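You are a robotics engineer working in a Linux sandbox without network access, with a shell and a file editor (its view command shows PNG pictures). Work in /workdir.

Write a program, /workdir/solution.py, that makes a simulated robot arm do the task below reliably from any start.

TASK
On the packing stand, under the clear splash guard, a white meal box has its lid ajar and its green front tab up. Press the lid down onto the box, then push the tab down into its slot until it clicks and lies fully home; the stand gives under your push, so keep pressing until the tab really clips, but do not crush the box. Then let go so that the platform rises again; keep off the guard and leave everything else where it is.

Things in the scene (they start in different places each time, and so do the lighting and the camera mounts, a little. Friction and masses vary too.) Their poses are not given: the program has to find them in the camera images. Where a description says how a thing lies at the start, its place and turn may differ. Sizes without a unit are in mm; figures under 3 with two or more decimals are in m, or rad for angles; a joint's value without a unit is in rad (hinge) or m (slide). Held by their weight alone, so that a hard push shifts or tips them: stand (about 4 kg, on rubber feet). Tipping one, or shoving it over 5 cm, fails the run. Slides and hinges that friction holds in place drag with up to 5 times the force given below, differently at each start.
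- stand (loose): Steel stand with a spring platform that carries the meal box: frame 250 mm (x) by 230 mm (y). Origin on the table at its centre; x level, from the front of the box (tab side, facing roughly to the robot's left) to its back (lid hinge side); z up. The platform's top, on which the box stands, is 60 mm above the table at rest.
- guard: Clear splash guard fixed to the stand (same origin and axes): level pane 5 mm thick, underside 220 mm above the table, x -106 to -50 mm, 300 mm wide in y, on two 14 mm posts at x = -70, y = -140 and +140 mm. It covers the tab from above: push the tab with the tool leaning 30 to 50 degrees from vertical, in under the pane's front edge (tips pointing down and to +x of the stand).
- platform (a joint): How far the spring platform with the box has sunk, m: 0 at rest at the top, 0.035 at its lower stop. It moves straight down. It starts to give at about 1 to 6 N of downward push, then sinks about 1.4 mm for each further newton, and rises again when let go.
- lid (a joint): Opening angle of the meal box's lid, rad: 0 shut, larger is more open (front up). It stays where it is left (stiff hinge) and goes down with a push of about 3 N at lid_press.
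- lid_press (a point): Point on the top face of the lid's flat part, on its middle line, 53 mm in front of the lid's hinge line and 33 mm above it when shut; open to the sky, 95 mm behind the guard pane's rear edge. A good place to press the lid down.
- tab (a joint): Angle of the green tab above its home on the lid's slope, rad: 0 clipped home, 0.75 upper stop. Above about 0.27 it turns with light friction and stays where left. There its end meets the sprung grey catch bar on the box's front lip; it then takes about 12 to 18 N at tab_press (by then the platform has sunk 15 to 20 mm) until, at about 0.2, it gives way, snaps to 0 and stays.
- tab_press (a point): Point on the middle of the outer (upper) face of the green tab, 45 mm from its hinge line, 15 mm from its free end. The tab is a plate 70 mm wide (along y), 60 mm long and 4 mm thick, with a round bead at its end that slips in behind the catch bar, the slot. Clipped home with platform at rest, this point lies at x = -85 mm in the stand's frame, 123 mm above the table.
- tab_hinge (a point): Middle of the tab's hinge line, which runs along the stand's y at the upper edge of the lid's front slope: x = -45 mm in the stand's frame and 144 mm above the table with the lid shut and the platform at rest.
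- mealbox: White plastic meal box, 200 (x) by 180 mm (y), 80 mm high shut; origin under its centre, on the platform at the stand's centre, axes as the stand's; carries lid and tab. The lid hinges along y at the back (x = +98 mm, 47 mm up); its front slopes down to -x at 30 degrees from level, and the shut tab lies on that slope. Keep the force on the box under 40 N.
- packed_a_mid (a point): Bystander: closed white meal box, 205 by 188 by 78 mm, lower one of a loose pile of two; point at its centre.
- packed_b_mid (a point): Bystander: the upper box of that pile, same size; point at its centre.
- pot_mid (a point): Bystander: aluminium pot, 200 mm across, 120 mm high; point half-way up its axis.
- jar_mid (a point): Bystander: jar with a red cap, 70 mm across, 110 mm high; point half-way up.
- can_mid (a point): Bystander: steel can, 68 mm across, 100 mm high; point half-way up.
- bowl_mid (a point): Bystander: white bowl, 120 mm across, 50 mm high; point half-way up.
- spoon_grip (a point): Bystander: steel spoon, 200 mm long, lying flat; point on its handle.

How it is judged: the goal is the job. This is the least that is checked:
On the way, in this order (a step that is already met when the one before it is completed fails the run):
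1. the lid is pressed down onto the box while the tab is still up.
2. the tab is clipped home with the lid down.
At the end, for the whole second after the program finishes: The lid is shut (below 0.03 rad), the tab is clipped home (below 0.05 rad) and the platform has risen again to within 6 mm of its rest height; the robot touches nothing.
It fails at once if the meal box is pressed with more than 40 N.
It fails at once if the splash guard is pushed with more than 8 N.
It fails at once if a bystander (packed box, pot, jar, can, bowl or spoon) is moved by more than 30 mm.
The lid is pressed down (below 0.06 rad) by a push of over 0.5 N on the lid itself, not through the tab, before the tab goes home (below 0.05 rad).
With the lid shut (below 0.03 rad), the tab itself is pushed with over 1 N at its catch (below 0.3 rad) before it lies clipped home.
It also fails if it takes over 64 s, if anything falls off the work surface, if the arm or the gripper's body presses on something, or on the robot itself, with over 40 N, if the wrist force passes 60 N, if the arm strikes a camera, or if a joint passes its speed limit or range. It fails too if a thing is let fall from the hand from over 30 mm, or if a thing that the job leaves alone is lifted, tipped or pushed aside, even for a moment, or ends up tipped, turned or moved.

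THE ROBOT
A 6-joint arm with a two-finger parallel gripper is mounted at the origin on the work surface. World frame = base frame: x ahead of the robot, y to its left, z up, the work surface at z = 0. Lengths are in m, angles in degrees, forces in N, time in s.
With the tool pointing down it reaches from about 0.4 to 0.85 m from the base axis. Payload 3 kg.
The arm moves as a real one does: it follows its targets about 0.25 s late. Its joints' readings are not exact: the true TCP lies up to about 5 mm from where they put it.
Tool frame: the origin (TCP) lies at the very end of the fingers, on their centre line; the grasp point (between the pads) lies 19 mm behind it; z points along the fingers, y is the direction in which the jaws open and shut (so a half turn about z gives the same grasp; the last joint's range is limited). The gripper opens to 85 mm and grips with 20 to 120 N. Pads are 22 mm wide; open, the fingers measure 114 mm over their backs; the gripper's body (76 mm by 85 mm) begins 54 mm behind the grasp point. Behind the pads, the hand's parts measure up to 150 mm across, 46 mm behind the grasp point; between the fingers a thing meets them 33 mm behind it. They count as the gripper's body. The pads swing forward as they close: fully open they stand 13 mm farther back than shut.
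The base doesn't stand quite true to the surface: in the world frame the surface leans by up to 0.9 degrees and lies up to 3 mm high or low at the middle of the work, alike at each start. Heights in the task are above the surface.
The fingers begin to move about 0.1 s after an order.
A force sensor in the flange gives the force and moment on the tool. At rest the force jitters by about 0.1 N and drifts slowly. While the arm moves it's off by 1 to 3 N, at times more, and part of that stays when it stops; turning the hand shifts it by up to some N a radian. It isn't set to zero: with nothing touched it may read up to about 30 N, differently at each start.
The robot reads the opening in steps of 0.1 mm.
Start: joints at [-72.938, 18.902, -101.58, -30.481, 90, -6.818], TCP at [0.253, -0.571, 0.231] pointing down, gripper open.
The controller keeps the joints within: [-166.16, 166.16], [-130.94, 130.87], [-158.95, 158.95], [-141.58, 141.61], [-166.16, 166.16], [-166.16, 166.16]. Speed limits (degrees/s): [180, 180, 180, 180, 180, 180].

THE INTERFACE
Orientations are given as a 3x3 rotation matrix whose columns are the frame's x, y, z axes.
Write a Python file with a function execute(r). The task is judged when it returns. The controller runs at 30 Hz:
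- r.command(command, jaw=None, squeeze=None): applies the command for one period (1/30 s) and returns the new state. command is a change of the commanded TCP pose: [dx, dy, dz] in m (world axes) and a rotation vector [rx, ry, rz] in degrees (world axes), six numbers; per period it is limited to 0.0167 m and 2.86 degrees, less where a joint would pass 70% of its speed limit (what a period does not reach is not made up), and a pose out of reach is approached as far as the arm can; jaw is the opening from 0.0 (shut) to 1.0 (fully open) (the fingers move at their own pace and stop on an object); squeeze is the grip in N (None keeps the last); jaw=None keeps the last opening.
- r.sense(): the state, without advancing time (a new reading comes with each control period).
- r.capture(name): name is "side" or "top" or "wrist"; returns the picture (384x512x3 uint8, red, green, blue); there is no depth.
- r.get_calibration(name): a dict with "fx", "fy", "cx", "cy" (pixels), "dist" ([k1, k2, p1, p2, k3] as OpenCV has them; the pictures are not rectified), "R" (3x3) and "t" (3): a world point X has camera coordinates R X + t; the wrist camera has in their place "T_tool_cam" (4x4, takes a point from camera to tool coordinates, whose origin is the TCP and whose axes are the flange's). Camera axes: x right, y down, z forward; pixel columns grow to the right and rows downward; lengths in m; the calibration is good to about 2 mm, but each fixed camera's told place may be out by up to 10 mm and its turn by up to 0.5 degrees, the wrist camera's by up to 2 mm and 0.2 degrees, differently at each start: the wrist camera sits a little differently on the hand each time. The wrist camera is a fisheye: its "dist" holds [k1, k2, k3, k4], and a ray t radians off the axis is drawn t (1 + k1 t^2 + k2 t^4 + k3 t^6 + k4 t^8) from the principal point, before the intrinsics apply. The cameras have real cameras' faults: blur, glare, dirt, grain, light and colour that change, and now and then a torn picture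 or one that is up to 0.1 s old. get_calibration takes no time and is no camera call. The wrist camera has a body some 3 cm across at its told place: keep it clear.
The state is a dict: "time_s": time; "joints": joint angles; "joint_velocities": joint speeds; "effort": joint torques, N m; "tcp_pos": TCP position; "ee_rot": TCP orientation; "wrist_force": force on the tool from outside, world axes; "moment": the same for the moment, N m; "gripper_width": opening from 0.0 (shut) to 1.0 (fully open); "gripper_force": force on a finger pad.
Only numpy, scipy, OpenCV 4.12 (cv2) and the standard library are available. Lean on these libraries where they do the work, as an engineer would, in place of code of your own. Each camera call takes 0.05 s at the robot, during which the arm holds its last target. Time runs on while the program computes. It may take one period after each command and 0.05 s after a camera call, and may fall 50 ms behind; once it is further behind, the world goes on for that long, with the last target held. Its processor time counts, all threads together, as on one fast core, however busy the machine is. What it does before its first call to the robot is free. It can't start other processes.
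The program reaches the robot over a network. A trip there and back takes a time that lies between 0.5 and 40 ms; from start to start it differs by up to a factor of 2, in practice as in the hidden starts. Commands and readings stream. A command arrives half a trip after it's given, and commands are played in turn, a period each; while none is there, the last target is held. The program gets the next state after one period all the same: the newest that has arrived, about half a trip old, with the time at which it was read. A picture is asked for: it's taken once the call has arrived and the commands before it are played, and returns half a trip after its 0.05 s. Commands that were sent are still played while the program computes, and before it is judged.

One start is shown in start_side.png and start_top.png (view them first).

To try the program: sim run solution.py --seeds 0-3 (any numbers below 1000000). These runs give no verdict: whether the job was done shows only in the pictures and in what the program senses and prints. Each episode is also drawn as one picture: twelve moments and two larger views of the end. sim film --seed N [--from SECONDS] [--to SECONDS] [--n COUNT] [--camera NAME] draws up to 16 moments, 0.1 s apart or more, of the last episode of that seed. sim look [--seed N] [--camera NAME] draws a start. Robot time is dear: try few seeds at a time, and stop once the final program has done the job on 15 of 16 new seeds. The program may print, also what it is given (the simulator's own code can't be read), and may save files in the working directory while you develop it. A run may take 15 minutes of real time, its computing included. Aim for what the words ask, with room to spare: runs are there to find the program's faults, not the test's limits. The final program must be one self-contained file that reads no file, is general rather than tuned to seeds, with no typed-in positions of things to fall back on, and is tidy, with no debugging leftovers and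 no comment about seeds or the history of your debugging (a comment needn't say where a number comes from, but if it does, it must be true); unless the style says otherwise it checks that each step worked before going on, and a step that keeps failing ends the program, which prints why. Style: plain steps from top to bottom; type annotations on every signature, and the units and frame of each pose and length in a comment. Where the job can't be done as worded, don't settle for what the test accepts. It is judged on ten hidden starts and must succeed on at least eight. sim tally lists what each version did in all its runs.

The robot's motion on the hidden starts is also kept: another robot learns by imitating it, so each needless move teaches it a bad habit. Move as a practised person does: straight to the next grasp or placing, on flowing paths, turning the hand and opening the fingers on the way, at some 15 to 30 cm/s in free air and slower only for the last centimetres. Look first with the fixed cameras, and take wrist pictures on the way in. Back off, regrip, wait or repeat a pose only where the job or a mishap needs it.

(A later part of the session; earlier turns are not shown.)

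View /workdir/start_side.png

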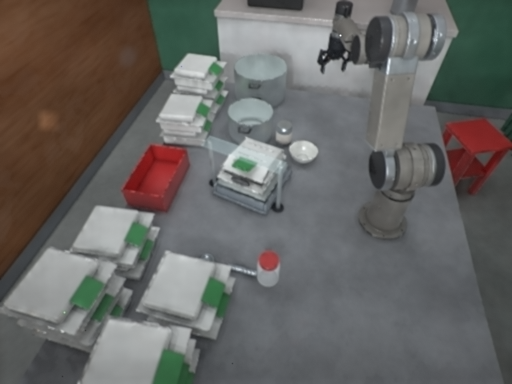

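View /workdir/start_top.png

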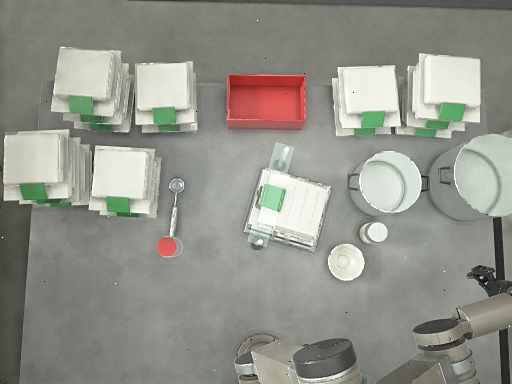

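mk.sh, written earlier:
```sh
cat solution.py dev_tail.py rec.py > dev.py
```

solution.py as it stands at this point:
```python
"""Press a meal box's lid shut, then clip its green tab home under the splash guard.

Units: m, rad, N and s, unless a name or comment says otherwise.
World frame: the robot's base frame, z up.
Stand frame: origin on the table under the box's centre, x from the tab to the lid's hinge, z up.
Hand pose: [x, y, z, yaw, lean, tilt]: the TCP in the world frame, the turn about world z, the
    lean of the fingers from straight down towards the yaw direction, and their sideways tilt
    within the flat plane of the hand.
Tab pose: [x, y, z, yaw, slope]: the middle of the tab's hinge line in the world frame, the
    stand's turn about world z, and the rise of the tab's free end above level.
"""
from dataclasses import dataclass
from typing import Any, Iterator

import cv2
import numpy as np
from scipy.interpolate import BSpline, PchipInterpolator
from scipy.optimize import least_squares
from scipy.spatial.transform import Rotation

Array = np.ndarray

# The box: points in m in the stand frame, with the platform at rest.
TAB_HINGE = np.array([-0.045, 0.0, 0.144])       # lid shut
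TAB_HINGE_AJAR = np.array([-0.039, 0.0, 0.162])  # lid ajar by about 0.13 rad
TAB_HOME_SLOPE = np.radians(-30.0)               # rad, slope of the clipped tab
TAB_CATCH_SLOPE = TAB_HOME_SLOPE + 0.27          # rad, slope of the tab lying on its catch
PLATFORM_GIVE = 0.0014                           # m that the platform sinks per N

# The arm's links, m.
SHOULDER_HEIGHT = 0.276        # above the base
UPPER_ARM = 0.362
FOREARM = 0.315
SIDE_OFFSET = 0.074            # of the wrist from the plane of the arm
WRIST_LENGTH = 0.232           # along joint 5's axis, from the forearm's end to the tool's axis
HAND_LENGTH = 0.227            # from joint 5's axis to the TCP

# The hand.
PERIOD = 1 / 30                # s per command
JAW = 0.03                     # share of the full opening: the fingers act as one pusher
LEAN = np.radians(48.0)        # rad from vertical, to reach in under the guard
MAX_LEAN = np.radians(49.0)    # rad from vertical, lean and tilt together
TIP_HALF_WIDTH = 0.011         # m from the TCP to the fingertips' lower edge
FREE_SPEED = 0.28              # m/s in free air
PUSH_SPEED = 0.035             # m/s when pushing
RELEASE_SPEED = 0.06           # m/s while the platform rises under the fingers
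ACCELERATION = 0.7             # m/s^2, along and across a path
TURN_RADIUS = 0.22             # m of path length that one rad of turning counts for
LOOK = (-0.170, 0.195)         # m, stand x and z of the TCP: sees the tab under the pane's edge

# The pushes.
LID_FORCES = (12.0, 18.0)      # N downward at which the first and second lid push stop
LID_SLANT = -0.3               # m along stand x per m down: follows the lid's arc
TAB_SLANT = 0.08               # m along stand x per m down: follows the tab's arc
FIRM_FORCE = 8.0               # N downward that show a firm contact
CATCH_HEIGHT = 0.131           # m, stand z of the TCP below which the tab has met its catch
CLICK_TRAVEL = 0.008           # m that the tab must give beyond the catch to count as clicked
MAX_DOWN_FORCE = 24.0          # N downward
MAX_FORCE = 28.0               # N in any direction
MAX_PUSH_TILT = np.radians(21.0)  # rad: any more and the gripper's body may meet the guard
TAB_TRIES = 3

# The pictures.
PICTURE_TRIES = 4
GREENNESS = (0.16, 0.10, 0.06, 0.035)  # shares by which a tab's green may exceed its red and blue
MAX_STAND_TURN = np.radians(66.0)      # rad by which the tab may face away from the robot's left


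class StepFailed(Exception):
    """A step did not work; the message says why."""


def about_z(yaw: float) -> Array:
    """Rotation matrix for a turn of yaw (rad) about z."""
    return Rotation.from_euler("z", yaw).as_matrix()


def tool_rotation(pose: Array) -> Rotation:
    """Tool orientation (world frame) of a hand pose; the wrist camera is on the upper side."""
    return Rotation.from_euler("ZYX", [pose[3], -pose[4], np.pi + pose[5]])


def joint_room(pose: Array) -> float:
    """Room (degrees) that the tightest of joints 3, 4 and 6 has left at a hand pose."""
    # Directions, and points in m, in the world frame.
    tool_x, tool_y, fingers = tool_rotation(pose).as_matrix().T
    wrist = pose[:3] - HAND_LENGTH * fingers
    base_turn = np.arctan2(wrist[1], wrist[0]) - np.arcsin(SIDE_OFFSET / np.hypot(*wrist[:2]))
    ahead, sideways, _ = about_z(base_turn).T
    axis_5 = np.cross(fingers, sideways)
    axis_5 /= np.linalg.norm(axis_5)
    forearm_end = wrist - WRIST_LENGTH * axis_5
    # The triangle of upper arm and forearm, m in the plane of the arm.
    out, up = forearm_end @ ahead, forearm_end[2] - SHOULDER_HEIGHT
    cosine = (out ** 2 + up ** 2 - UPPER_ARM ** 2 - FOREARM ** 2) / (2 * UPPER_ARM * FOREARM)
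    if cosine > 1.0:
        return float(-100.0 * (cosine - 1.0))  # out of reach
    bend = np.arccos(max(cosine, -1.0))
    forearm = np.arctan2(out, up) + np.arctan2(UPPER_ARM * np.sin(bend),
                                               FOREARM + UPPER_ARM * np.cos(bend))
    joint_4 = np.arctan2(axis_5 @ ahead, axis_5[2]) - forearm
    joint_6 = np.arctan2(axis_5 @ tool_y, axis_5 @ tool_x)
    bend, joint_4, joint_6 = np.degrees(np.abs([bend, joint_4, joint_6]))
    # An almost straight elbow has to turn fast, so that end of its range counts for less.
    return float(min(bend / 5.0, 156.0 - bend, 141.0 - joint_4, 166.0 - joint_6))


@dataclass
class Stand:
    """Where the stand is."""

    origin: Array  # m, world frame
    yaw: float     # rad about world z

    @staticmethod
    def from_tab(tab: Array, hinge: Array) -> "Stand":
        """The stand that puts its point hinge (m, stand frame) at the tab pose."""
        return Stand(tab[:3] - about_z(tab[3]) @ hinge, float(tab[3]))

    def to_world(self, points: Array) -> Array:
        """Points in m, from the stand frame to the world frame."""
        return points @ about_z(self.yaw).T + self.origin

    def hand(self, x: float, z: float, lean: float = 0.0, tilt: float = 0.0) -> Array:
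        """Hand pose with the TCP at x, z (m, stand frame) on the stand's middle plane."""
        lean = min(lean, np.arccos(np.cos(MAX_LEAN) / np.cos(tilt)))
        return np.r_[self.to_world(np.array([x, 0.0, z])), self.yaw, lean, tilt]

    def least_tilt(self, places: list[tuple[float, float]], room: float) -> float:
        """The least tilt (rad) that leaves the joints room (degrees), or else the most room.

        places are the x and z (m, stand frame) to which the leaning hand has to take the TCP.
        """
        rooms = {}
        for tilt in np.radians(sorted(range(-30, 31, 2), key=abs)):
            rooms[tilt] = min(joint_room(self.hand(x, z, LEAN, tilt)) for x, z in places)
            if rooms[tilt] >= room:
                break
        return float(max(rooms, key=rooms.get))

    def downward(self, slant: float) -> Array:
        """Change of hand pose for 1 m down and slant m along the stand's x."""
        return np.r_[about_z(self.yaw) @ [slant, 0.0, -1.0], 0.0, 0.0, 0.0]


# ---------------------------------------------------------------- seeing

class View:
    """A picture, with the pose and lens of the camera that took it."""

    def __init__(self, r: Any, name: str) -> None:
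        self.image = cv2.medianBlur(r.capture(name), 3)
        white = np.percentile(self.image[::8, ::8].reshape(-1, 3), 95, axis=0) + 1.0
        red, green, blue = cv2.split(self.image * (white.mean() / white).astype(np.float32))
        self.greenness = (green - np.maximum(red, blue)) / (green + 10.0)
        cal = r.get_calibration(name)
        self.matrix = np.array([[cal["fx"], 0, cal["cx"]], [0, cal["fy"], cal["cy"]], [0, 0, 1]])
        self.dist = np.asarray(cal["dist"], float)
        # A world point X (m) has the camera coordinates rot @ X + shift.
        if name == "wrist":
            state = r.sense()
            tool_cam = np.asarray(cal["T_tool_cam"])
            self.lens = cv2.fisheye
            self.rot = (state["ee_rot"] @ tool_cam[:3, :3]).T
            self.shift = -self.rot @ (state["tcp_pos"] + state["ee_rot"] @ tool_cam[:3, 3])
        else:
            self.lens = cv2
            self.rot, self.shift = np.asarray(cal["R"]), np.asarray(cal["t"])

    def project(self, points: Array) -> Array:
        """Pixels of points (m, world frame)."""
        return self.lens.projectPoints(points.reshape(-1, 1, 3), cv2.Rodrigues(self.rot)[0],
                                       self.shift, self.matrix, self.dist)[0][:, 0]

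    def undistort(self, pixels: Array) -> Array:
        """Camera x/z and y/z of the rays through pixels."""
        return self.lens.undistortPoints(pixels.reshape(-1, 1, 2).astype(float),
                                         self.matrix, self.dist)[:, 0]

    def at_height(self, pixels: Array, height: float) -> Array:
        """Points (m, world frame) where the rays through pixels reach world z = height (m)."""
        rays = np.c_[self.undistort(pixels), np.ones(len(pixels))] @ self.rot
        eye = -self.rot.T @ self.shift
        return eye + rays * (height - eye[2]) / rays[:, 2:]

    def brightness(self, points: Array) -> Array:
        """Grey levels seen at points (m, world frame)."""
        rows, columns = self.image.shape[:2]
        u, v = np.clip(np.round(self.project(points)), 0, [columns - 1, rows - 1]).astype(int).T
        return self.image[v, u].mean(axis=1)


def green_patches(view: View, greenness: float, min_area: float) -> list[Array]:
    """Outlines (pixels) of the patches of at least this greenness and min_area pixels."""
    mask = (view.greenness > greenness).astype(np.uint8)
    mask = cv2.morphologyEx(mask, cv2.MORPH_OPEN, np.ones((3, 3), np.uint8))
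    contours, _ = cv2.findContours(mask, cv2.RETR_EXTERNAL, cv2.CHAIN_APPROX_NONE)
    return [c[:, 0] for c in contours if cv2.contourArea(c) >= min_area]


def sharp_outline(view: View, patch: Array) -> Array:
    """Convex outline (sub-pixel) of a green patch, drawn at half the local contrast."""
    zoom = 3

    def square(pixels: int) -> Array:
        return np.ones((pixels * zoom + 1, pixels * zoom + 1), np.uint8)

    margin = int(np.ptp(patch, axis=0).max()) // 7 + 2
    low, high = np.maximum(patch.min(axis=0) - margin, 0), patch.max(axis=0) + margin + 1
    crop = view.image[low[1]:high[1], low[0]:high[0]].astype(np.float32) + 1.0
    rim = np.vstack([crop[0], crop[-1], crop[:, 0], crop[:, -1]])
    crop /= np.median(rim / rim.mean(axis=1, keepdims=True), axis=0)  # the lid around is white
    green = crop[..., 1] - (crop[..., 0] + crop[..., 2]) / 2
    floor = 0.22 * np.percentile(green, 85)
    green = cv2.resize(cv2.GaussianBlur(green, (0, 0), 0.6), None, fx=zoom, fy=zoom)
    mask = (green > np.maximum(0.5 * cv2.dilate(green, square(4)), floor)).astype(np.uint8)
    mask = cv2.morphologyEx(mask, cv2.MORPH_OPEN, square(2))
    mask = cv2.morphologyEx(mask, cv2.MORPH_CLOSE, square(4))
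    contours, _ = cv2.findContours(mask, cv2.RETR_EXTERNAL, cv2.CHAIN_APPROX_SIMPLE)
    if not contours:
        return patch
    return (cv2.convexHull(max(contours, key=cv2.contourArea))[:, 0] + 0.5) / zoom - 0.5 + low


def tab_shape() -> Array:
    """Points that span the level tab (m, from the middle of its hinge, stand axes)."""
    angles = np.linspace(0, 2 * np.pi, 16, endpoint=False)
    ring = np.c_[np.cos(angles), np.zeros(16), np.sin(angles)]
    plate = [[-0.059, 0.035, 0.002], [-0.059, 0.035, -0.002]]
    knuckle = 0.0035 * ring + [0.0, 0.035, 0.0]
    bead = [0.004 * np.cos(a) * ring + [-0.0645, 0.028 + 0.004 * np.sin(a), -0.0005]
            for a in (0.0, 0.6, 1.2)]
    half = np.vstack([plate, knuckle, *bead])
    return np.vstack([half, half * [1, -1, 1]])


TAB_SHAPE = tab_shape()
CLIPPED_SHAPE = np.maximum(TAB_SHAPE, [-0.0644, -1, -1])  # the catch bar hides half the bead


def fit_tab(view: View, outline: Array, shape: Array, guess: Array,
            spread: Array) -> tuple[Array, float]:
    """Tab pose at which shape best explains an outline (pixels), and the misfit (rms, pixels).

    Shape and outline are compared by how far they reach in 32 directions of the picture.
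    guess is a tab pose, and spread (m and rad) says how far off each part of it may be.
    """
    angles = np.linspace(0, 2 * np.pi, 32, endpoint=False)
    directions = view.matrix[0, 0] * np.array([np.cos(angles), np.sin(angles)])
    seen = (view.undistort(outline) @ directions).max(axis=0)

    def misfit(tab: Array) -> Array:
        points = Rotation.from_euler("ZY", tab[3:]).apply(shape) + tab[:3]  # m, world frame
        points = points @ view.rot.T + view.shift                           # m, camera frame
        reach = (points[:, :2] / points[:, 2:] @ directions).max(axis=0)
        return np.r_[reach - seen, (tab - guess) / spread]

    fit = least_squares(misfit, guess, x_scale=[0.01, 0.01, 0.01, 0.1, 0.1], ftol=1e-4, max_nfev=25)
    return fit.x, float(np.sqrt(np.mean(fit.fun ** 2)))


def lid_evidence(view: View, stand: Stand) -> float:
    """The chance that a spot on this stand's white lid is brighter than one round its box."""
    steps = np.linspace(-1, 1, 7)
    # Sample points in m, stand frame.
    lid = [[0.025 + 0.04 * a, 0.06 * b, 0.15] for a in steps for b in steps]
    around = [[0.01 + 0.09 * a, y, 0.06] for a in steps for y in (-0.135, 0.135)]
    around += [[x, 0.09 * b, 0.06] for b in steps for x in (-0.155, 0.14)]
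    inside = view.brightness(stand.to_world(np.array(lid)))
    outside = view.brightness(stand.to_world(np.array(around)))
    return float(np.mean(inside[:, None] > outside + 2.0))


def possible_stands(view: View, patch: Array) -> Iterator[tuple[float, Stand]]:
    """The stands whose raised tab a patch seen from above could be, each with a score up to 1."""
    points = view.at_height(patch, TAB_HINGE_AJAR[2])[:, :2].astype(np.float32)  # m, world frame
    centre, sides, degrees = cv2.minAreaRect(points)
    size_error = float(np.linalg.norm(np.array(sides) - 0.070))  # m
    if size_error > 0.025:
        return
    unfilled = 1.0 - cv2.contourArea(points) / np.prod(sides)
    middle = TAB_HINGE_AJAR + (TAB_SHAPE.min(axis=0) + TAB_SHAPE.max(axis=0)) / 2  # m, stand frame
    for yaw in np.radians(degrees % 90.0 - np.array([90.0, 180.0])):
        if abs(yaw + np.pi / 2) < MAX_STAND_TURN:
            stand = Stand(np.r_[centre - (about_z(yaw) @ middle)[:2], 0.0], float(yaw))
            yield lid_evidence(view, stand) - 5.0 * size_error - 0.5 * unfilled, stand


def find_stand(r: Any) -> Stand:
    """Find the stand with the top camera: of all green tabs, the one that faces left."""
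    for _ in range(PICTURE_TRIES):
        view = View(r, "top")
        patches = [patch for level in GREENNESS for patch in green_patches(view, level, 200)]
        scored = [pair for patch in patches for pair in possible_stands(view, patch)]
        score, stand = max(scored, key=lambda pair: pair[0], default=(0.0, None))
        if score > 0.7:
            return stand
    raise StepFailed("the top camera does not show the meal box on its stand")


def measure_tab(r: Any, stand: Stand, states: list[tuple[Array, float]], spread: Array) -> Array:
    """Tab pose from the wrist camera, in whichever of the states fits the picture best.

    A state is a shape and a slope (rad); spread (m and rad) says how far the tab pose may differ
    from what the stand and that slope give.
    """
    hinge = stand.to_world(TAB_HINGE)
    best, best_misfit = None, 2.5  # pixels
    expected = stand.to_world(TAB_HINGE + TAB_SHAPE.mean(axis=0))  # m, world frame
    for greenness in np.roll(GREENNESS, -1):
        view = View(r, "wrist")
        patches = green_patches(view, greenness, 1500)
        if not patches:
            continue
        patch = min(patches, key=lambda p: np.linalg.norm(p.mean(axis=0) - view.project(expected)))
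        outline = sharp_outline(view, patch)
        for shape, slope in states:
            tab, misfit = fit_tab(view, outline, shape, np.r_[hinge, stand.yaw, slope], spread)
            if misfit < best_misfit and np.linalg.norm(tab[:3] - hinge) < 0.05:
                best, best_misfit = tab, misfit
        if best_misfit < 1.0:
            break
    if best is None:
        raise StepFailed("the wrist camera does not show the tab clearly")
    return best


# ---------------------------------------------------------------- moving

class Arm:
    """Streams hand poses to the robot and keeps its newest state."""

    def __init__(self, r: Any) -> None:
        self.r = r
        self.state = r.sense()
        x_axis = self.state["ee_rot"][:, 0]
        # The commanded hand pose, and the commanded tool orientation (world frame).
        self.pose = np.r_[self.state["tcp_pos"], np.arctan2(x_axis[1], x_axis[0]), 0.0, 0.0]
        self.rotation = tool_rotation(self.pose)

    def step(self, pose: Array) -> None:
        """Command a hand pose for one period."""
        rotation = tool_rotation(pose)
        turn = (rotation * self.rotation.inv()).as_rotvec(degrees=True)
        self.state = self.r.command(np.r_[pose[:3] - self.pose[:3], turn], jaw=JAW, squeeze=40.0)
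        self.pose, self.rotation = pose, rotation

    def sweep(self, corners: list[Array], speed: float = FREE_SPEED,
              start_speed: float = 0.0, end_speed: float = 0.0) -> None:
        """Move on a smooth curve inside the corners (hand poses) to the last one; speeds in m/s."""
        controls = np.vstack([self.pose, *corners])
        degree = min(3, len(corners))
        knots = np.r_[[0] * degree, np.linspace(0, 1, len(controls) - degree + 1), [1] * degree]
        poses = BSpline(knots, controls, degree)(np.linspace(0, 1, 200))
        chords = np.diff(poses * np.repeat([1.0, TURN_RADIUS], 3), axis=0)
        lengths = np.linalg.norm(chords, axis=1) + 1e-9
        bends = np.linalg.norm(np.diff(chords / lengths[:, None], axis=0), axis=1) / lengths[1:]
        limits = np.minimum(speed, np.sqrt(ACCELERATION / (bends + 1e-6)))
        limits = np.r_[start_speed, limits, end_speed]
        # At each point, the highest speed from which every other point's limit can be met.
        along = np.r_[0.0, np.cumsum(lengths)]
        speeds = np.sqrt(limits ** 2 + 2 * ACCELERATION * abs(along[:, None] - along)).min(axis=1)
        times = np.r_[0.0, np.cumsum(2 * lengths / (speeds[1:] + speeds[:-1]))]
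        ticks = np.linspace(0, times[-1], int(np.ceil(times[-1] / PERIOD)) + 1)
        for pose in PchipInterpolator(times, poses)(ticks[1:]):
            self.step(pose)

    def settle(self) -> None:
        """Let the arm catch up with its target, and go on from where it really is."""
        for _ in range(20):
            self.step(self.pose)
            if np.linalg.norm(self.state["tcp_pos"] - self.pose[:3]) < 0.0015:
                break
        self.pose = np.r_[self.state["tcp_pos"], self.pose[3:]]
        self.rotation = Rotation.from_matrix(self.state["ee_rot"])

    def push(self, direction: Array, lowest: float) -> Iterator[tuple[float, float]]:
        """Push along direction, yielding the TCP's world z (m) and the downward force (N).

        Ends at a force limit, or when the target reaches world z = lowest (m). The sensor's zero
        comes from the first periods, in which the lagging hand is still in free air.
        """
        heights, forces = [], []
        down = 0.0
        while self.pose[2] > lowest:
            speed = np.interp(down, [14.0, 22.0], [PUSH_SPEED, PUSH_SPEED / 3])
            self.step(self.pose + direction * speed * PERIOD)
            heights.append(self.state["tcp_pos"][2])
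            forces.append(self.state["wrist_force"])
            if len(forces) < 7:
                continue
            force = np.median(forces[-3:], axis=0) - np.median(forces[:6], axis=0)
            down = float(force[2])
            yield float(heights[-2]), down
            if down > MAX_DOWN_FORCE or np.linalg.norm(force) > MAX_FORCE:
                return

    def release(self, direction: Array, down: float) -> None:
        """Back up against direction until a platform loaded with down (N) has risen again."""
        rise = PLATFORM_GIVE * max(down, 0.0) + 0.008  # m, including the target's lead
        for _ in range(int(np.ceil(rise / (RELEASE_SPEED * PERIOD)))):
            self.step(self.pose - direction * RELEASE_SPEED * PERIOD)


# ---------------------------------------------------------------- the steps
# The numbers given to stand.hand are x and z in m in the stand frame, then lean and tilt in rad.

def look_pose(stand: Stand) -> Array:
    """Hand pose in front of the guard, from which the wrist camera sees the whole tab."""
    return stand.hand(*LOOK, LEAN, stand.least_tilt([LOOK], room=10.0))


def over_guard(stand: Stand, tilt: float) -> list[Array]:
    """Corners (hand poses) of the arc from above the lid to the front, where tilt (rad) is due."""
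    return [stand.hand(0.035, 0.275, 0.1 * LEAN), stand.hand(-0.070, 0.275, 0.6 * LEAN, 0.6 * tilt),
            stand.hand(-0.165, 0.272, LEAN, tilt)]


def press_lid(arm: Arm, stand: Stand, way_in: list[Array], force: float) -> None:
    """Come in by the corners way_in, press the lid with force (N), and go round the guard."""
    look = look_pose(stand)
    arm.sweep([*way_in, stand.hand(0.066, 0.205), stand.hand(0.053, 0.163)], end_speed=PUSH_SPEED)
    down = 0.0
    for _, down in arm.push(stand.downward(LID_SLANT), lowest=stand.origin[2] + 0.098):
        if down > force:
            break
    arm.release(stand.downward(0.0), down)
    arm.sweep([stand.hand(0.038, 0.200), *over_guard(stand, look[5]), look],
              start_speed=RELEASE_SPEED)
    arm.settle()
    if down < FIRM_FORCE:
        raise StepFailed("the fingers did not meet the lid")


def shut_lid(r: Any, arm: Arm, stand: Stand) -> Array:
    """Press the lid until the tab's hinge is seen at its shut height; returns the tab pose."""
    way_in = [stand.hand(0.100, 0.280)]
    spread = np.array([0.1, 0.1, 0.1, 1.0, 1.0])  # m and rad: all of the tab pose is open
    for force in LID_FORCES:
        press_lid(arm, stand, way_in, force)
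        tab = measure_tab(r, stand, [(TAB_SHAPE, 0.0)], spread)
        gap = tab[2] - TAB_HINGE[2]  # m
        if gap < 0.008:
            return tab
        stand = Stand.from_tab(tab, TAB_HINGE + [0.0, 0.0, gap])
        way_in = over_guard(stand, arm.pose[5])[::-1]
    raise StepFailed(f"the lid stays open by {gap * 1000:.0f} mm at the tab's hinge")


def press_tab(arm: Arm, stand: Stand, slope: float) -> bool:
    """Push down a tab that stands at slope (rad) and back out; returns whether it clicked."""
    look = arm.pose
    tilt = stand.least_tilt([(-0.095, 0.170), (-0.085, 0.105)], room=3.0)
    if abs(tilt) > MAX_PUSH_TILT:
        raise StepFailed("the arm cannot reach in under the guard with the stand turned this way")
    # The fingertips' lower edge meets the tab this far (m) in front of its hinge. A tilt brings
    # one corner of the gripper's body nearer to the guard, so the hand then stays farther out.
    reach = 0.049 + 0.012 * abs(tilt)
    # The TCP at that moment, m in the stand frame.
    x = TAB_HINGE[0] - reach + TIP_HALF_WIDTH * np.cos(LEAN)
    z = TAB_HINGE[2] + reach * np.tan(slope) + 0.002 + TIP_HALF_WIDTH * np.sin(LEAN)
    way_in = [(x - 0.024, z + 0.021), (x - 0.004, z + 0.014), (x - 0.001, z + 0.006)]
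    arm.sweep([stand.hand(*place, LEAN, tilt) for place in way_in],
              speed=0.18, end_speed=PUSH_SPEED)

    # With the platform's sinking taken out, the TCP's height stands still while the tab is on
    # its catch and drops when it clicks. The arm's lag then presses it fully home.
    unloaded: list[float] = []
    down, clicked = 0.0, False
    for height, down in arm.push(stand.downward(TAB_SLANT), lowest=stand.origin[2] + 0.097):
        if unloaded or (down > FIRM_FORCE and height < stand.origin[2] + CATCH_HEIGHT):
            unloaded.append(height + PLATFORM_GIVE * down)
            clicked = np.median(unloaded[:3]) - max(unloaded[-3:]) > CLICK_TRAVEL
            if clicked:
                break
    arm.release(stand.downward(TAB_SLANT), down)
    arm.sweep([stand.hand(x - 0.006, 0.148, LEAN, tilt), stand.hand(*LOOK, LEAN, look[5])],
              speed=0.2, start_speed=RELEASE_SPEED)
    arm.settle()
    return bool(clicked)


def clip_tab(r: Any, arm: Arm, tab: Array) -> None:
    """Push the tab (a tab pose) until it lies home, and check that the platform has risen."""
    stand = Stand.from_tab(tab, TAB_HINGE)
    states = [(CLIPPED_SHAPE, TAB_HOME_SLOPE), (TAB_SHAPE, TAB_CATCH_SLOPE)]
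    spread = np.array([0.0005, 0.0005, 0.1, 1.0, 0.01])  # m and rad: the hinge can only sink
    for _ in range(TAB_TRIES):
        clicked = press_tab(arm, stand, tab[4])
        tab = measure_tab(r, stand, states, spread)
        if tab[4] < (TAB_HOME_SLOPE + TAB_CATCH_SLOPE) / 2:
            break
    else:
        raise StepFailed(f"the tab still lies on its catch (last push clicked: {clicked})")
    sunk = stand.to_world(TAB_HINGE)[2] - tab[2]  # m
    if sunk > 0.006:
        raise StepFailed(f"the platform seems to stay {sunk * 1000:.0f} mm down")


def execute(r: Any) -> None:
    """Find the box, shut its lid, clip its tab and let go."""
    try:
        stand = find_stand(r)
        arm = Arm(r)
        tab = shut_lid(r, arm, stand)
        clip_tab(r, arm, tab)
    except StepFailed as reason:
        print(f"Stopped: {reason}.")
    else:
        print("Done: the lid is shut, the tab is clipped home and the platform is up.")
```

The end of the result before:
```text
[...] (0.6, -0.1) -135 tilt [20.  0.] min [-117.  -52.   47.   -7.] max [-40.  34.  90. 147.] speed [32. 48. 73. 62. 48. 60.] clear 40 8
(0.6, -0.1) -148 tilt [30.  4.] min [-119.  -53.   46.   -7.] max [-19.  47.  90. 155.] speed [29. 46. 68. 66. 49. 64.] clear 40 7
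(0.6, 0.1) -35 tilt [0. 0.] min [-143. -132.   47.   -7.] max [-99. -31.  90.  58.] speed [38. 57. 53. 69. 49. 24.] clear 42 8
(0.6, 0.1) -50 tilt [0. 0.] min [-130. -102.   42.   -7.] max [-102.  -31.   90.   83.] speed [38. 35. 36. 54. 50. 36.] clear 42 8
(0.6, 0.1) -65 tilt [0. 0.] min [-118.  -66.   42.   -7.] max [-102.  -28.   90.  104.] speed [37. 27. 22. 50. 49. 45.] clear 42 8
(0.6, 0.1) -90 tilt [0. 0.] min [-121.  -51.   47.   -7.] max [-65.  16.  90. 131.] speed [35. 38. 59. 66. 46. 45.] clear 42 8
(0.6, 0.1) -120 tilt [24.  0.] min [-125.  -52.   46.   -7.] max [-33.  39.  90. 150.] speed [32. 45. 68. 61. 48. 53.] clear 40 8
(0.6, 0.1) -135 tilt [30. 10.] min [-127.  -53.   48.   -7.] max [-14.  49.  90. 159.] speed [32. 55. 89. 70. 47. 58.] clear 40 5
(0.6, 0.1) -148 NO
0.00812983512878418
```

```bash
cd /workdir; python3 - <<'E'
s=open('solution.py').read()
def R(a,b):
    global s
    assert s.count(a)==1,a
    s=s.replace(a,b)
def B(a,b,new):
    global s
    i=s.index(a);j=s.index(b,i);s=s[:i]+new+s[j:]
B('def tool_rotation','@dataclass','''def tool_rotation(poses: Array) -> Rotation:
    """Tool orientation (world frame) of hand poses; the wrist camera is on the upper side."""
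    return Rotation.from_euler("ZYX", poses[..., 3:] * [1, -1, 1] + [0, 0, np.pi])


def limiting_joints(poses: Array) -> Array:
    """Elbow bend, joint 4 and joint 6 (degrees) for each hand pose; the bend is 0 out of reach."""
    def dot(a: Array, b: Array) -> Array:
        return np.sum(a * b, axis=1)

    # Directions, and points in m, in the world frame.
    tool_x, tool_y, fingers = tool_rotation(poses).as_matrix().transpose(2, 0, 1)
    wrist = poses[:, :3] - HAND_LENGTH * fingers
    x, y = wrist[:, 0], wrist[:, 1]
    base_turn = np.arctan2(y, x) - np.arcsin(SIDE_OFFSET / np.hypot(x, y))
    ahead = np.c_[np.cos(base_turn), np.sin(base_turn), np.zeros(len(poses))]
    axis_5 = np.cross(fingers, np.cross([0.0, 0.0, 1.0], ahead))
    axis_5 /= np.linalg.norm(axis_5, axis=1, keepdims=True)
    forearm_end = wrist - WRIST_LENGTH * axis_5
    # The triangle of upper arm and forearm, m in the plane of the arm.
    out, up = dot(forearm_end, ahead), forearm_end[:, 2] - SHOULDER_HEIGHT
    cosine = (out ** 2 + up ** 2 - UPPER_ARM ** 2 - FOREARM ** 2) / (2 * UPPER_ARM * FOREARM)
    bend = np.arccos(np.clip(cosine, -1.0, 1.0))
    forearm = np.arctan2(out, up) + np.arctan2(np.sin(bend), FOREARM / UPPER_ARM + np.cos(bend))
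    joint_4 = np.arctan2(dot(axis_5, ahead), axis_5[:, 2]) - forearm
    joint_6 = np.arctan2(-dot(axis_5, tool_y), dot(axis_5, tool_x))
    return np.degrees(np.c_[bend, joint_4, joint_6])


''')
B('    def least_tilt','    def downward','''    def least_tilt(self, places: list[tuple[float, float]], room: float) -> float:
        """The least tilt (rad) that keeps the joints about room (degrees) from their limits.

        places are the x and z (m, stand frame) to which the leaning hand has to take the TCP.
        """
        tilts = np.radians(np.arange(-30, 31, 2))
        poses = np.array([self.hand(x, z, LEAN, tilt) for tilt in tilts for x, z in places])
        bend, joint_4, joint_6 = np.abs(limiting_joints(poses)).T
        # An almost straight elbow turns fast and needs more room; joint 6 moves little here.
        rooms = np.c_[bend / 5.0, 156.0 - bend, 141.0 - joint_4, 2.0 * (166.0 - joint_6)]
        tightest = np.minimum(rooms.reshape(len(tilts), -1).min(axis=1), room)
        return float(tilts[np.argmax(tightest - 0.1 * np.degrees(abs(tilts)))])

''')
R('''        limits = np.r_[start_speed, limits, end_speed]
''','''        joint_turns = abs(np.diff(limiting_joints(poses), axis=0)).max(axis=1) + 1e-9  # degrees
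        limits = np.minimum(limits, (JOINT_SPEED * lengths / joint_turns)[1:])
        limits = np.r_[start_speed, limits, end_speed]
''')
R("ACCELERATION = 0.7 ","JOINT_SPEED = 90.0             # degrees/s\nACCELERATION = 0.7 ")
R("room=10.0","room=8.0")
R("0.012 * abs(tilt)","0.016 * abs(tilt)")
R('''    tilt = stand.least_tilt([(-0.095, 0.170), (-0.085, 0.105)], room=3.0)
''','''    tilt = stand.least_tilt([(-0.095, 0.170), (-0.085, 0.105)], room=3.0)  # top and end of push
''')
open('solution.py','w').write(s)
E
python3 off3.py | awk '/NO/ || !/tilt \[-?0. +-?0.\]/'; sh mk.sh; sim run dev.py --seeds 108,106,137,118,11 | grep -v -e drawn -e pkl; python3 an.py 5
```

View /workdir/pics/w.png

```text
(0.43, -0.1) -35 NO
(0.43, -0.1) -50 NO
(0.43, -0.1) -65 tilt [-10. -14.] min [-153.  -87.   41.   -7.] max [-102.  -27.   90.   99.] speed [54. 52. 26. 75. 53. 76.] clear 41 3
(0.43, 0.1) -35 tilt [-14. -18.] min [-153.  -83.   41.   -7.] max [-102.  -24.   90.   97.] speed [54. 51. 30. 73. 53. 80.] clear 41 0
(0.43, 0.1) -50 tilt [-0. -2.] min [-153. -100.   42.   -7.] max [-102.  -30.   90.  104.] speed [54. 54. 31. 86. 51. 63.] clear 42 8
(0.43, 0.1) -135 tilt [-8.  0.] min [-149.  -64.   70.   -7.] max [-33.  54.  90. 163.] speed [41. 62. 90. 90. 18. 68.] clear 41 8
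(0.43, 0.1) -148 tilt [-30. -16.] min [-150.  -64.   89.   -7.] max [-31.  56. 102. 164.] speed [42. 62. 90. 89. 27. 73.] clear 40 2
(0.5, 0) -35 NO
(0.5, 0) -50 tilt [-8. -2.] min [-153. -135.   42.   -7.] max [-102.  -31.   90.   87.] speed [48. 66. 34. 90. 52. 60.] clear 41 8
(0.5, 0) -135 tilt [ 4. -0.] min [-138.  -61.   63.   -7.] max [-39.  44.  90. 157.] speed [33. 60. 90. 81. 34. 63.] clear 42 8
(0.5, 0) -148 tilt [30. -0.] min [-139.  -61.   50.   -7.] max [-53.  36.  90. 163.] speed [33. 49. 67. 80. 45. 67.] clear 40 8
(0.53, 0.13) -35 tilt [-4.  0.] min [-148. -135.   42.   -7.] max [-102.  -31.   90.   75.] speed [44. 66. 42. 89. 52. 43.] clear 42 8
(0.53, 0.13) -120 tilt [14. -0.] min [-132.  -58.   55.   -7.] max [-40.  36.  90. 155.] speed [35. 57. 89. 76. 41. 56.] clear 41 8
(0.53, 0.13) -135 tilt [30.  0.] min [-134.  -58.   49.   -7.] max [-32.  45.  90. 162.] speed [36. 53. 78. 77. 45. 61.] clear 40 8
(0.53, 0.13) -148 NO
(0.6, -0.1) -35 tilt [-24. -16.] min [-148. -137.   42.   -7.] max [-96. -29.  90.  51.] speed [33. 69. 54. 89. 50. 42.] clear 40 2
(0.6, -0.1) -50 tilt [-0. -2.] min [-146. -135.   49.   -7.] max [-98. -29.  90.  52.] speed [37. 65. 57. 85. 47. 21.] clear 42 8
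(0.6, -0.1) -135 tilt [16.  0.] min [-117.  -52.   50.   -7.] max [-37.  35.  90. 147.] speed [32. 55. 89. 75. 46. 60.] clear 40 8
(0.6, -0.1) -148 tilt [28.  4.] min [-119.  -53.   47.   -7.] max [-18.  48.  90. 155.] speed [29. 50. 78. 66. 48. 64.] clear 40 8
(0.6, 0.1) -120 tilt [20.  0.] min [-125.  -52.   49.   -7.] max [-31.  40.  90. 150.] speed [32. 54. 87. 70. 47. 53.] clear 40 8
(0.6, 0.1) -135 tilt [30. 10.] min [-127.  -53.   48.   -7.] max [-13.  49.  90. 159.] speed [32. 55. 89. 70. 47. 58.] clear 40 6
(0.6, 0.1) -148 tilt [-8. -0.] min [-129.  -54.   75.   -7.] max [ -0.  67.  90. 166.] speed [ 32. 115. 243. 135.  17.  62.] clear 41 8
0.00574946403503418
seed 108: ran (12.9 s, 0.05 s of it while the program computed)
  peaks (forces smoothed over 0.04 s; joint_speed as a share of its limit): {'wrist_N': 21.23, 'joint_speed': 0.5}
  printed:
    stand [ 0.516 -0.02   0.   ] -41.2
       misfit 0.31
    tab [-4.2  0.8 -3.4] [ 1. -1.]
    clicked True
       misfit 0.35
       misfit 1.67
    tab [0.2 0.2 0.4] [ -0.4 -30.2]
    Done: the lid is shut, the tab is clipped home and the platform is up.
seed 106: ran (12.5 s, 0.09 s of it while the program computed)
  peaks (forces smoothed over 0.04 s; joint_speed as a share of its limit): {'wrist_N': 17.78, 'joint_speed': 0.4}
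  printed:
    stand [ 0.582 -0.062  0.   ] -44.2
       misfit 0.23
    tab [-3.   2.3 -1. ] [0.6 9.5]
    clicked True
       misfit 0.36
       misfit 1.23
    tab [0.  0.2 0.2] [ -0.1 -30. ]
    Done: the lid is shut, the tab is clipped home and the platform is up.
seed 137: ran (12.66 s)
  peaks (forces smoothed over 0.04 s; joint_speed as a share of its limit): {'wrist_N': 21.06, 'joint_speed': 0.49}
  printed:
    stand [ 0.485 -0.088  0.   ] -146.7
       misfit 0.34
    tab [2.4 9.7 0.2] [1.1 4.9]
    clicked True
       misfit 0.50
       misfit 1.31
    tab [ 0.  -0.1  0.4] [  0.3 -30. ]
    Done: the lid is shut, the tab is clipped home and the platform is up.
seed 118: ran (13.15 s, 0.07 s of it while the program computed)
  peaks (forces smoothed over 0.04 s; joint_speed as a share of its limit): {'wrist_N': 22.3, 'joint_speed': 0.45}
  printed:
    stand [0.583 0.064 0.   ] -122.3
       misfit 0.51
    tab [ 4.7  1.9 -2.7] [-0.8  3.8]
    clicked True
       misfit 0.69
       misfit 2.24
    tab [-0.1  0.1  0.1] [ -0.2 -30.4]
    Done: the lid is shut, the tab is clipped home and the platform is up.
seed 11: ran (12.55 s)
  peaks (forces smoothed over 0.04 s; joint_speed as a share of its limit): {'wrist_N': 22.53, 'joint_speed': 0.33}
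  printed:
    stand [0.444 0.07  0.   ] -93.9
       misfit 0.31
    tab [ 2.   8.5 -4. ] [-2.7  7.3]
    clicked True
       misfit 0.34
       misfit 1.18
    tab [-0.1 -0.1 -0.1] [ -0.3 -30.1]
    Done: the lid is shut, the tab is clipped home and the platform is up.
5 run
46888800.pkl clear lid/over 42, tab 10 at [-86.9   0.7 140.8] | lid [ 36.4   0.8 123.3] Fz 15 |F| 23 | tab [-84.6   1.  108.4] Fz 17 |F| 33 t 11.7
91190007.pkl clear lid/over 36, tab 11 at [-87.2  -0.4 140.9] | lid [ 45.6  -3.5 125.4] Fz 15 |F| 18 | tab [-85.1  -0.2 114.8] Fz 12 |F| 18 t 11.0
52819624.pkl clear lid/over 40, tab 10 at [-87.1   0.7 140.9] | lid [ 38.2 -10.3 121.2] Fz 16 |F| 22 | tab [-84.3   1.3 109.8] Fz 16 |F| 29 t 11.3
09218204.pkl clear lid/over 39, tab 13 at [-90.6  -0.1 141.5] | lid [ 47.2  -2.6 128.1] Fz 15 |F| 19 | tab [-88.   -0.1 114.7] Fz 14 |F| 23 t 11.5
98145638.pkl clear lid/over 41, tab 10 at [-86.2   0.8 142.4] | lid [ 40.3  -3.3 126.3] Fz 16 |F| 23 | tab [-84.1   1.2 115.3] Fz 15 |F| 21 t 11.2
```

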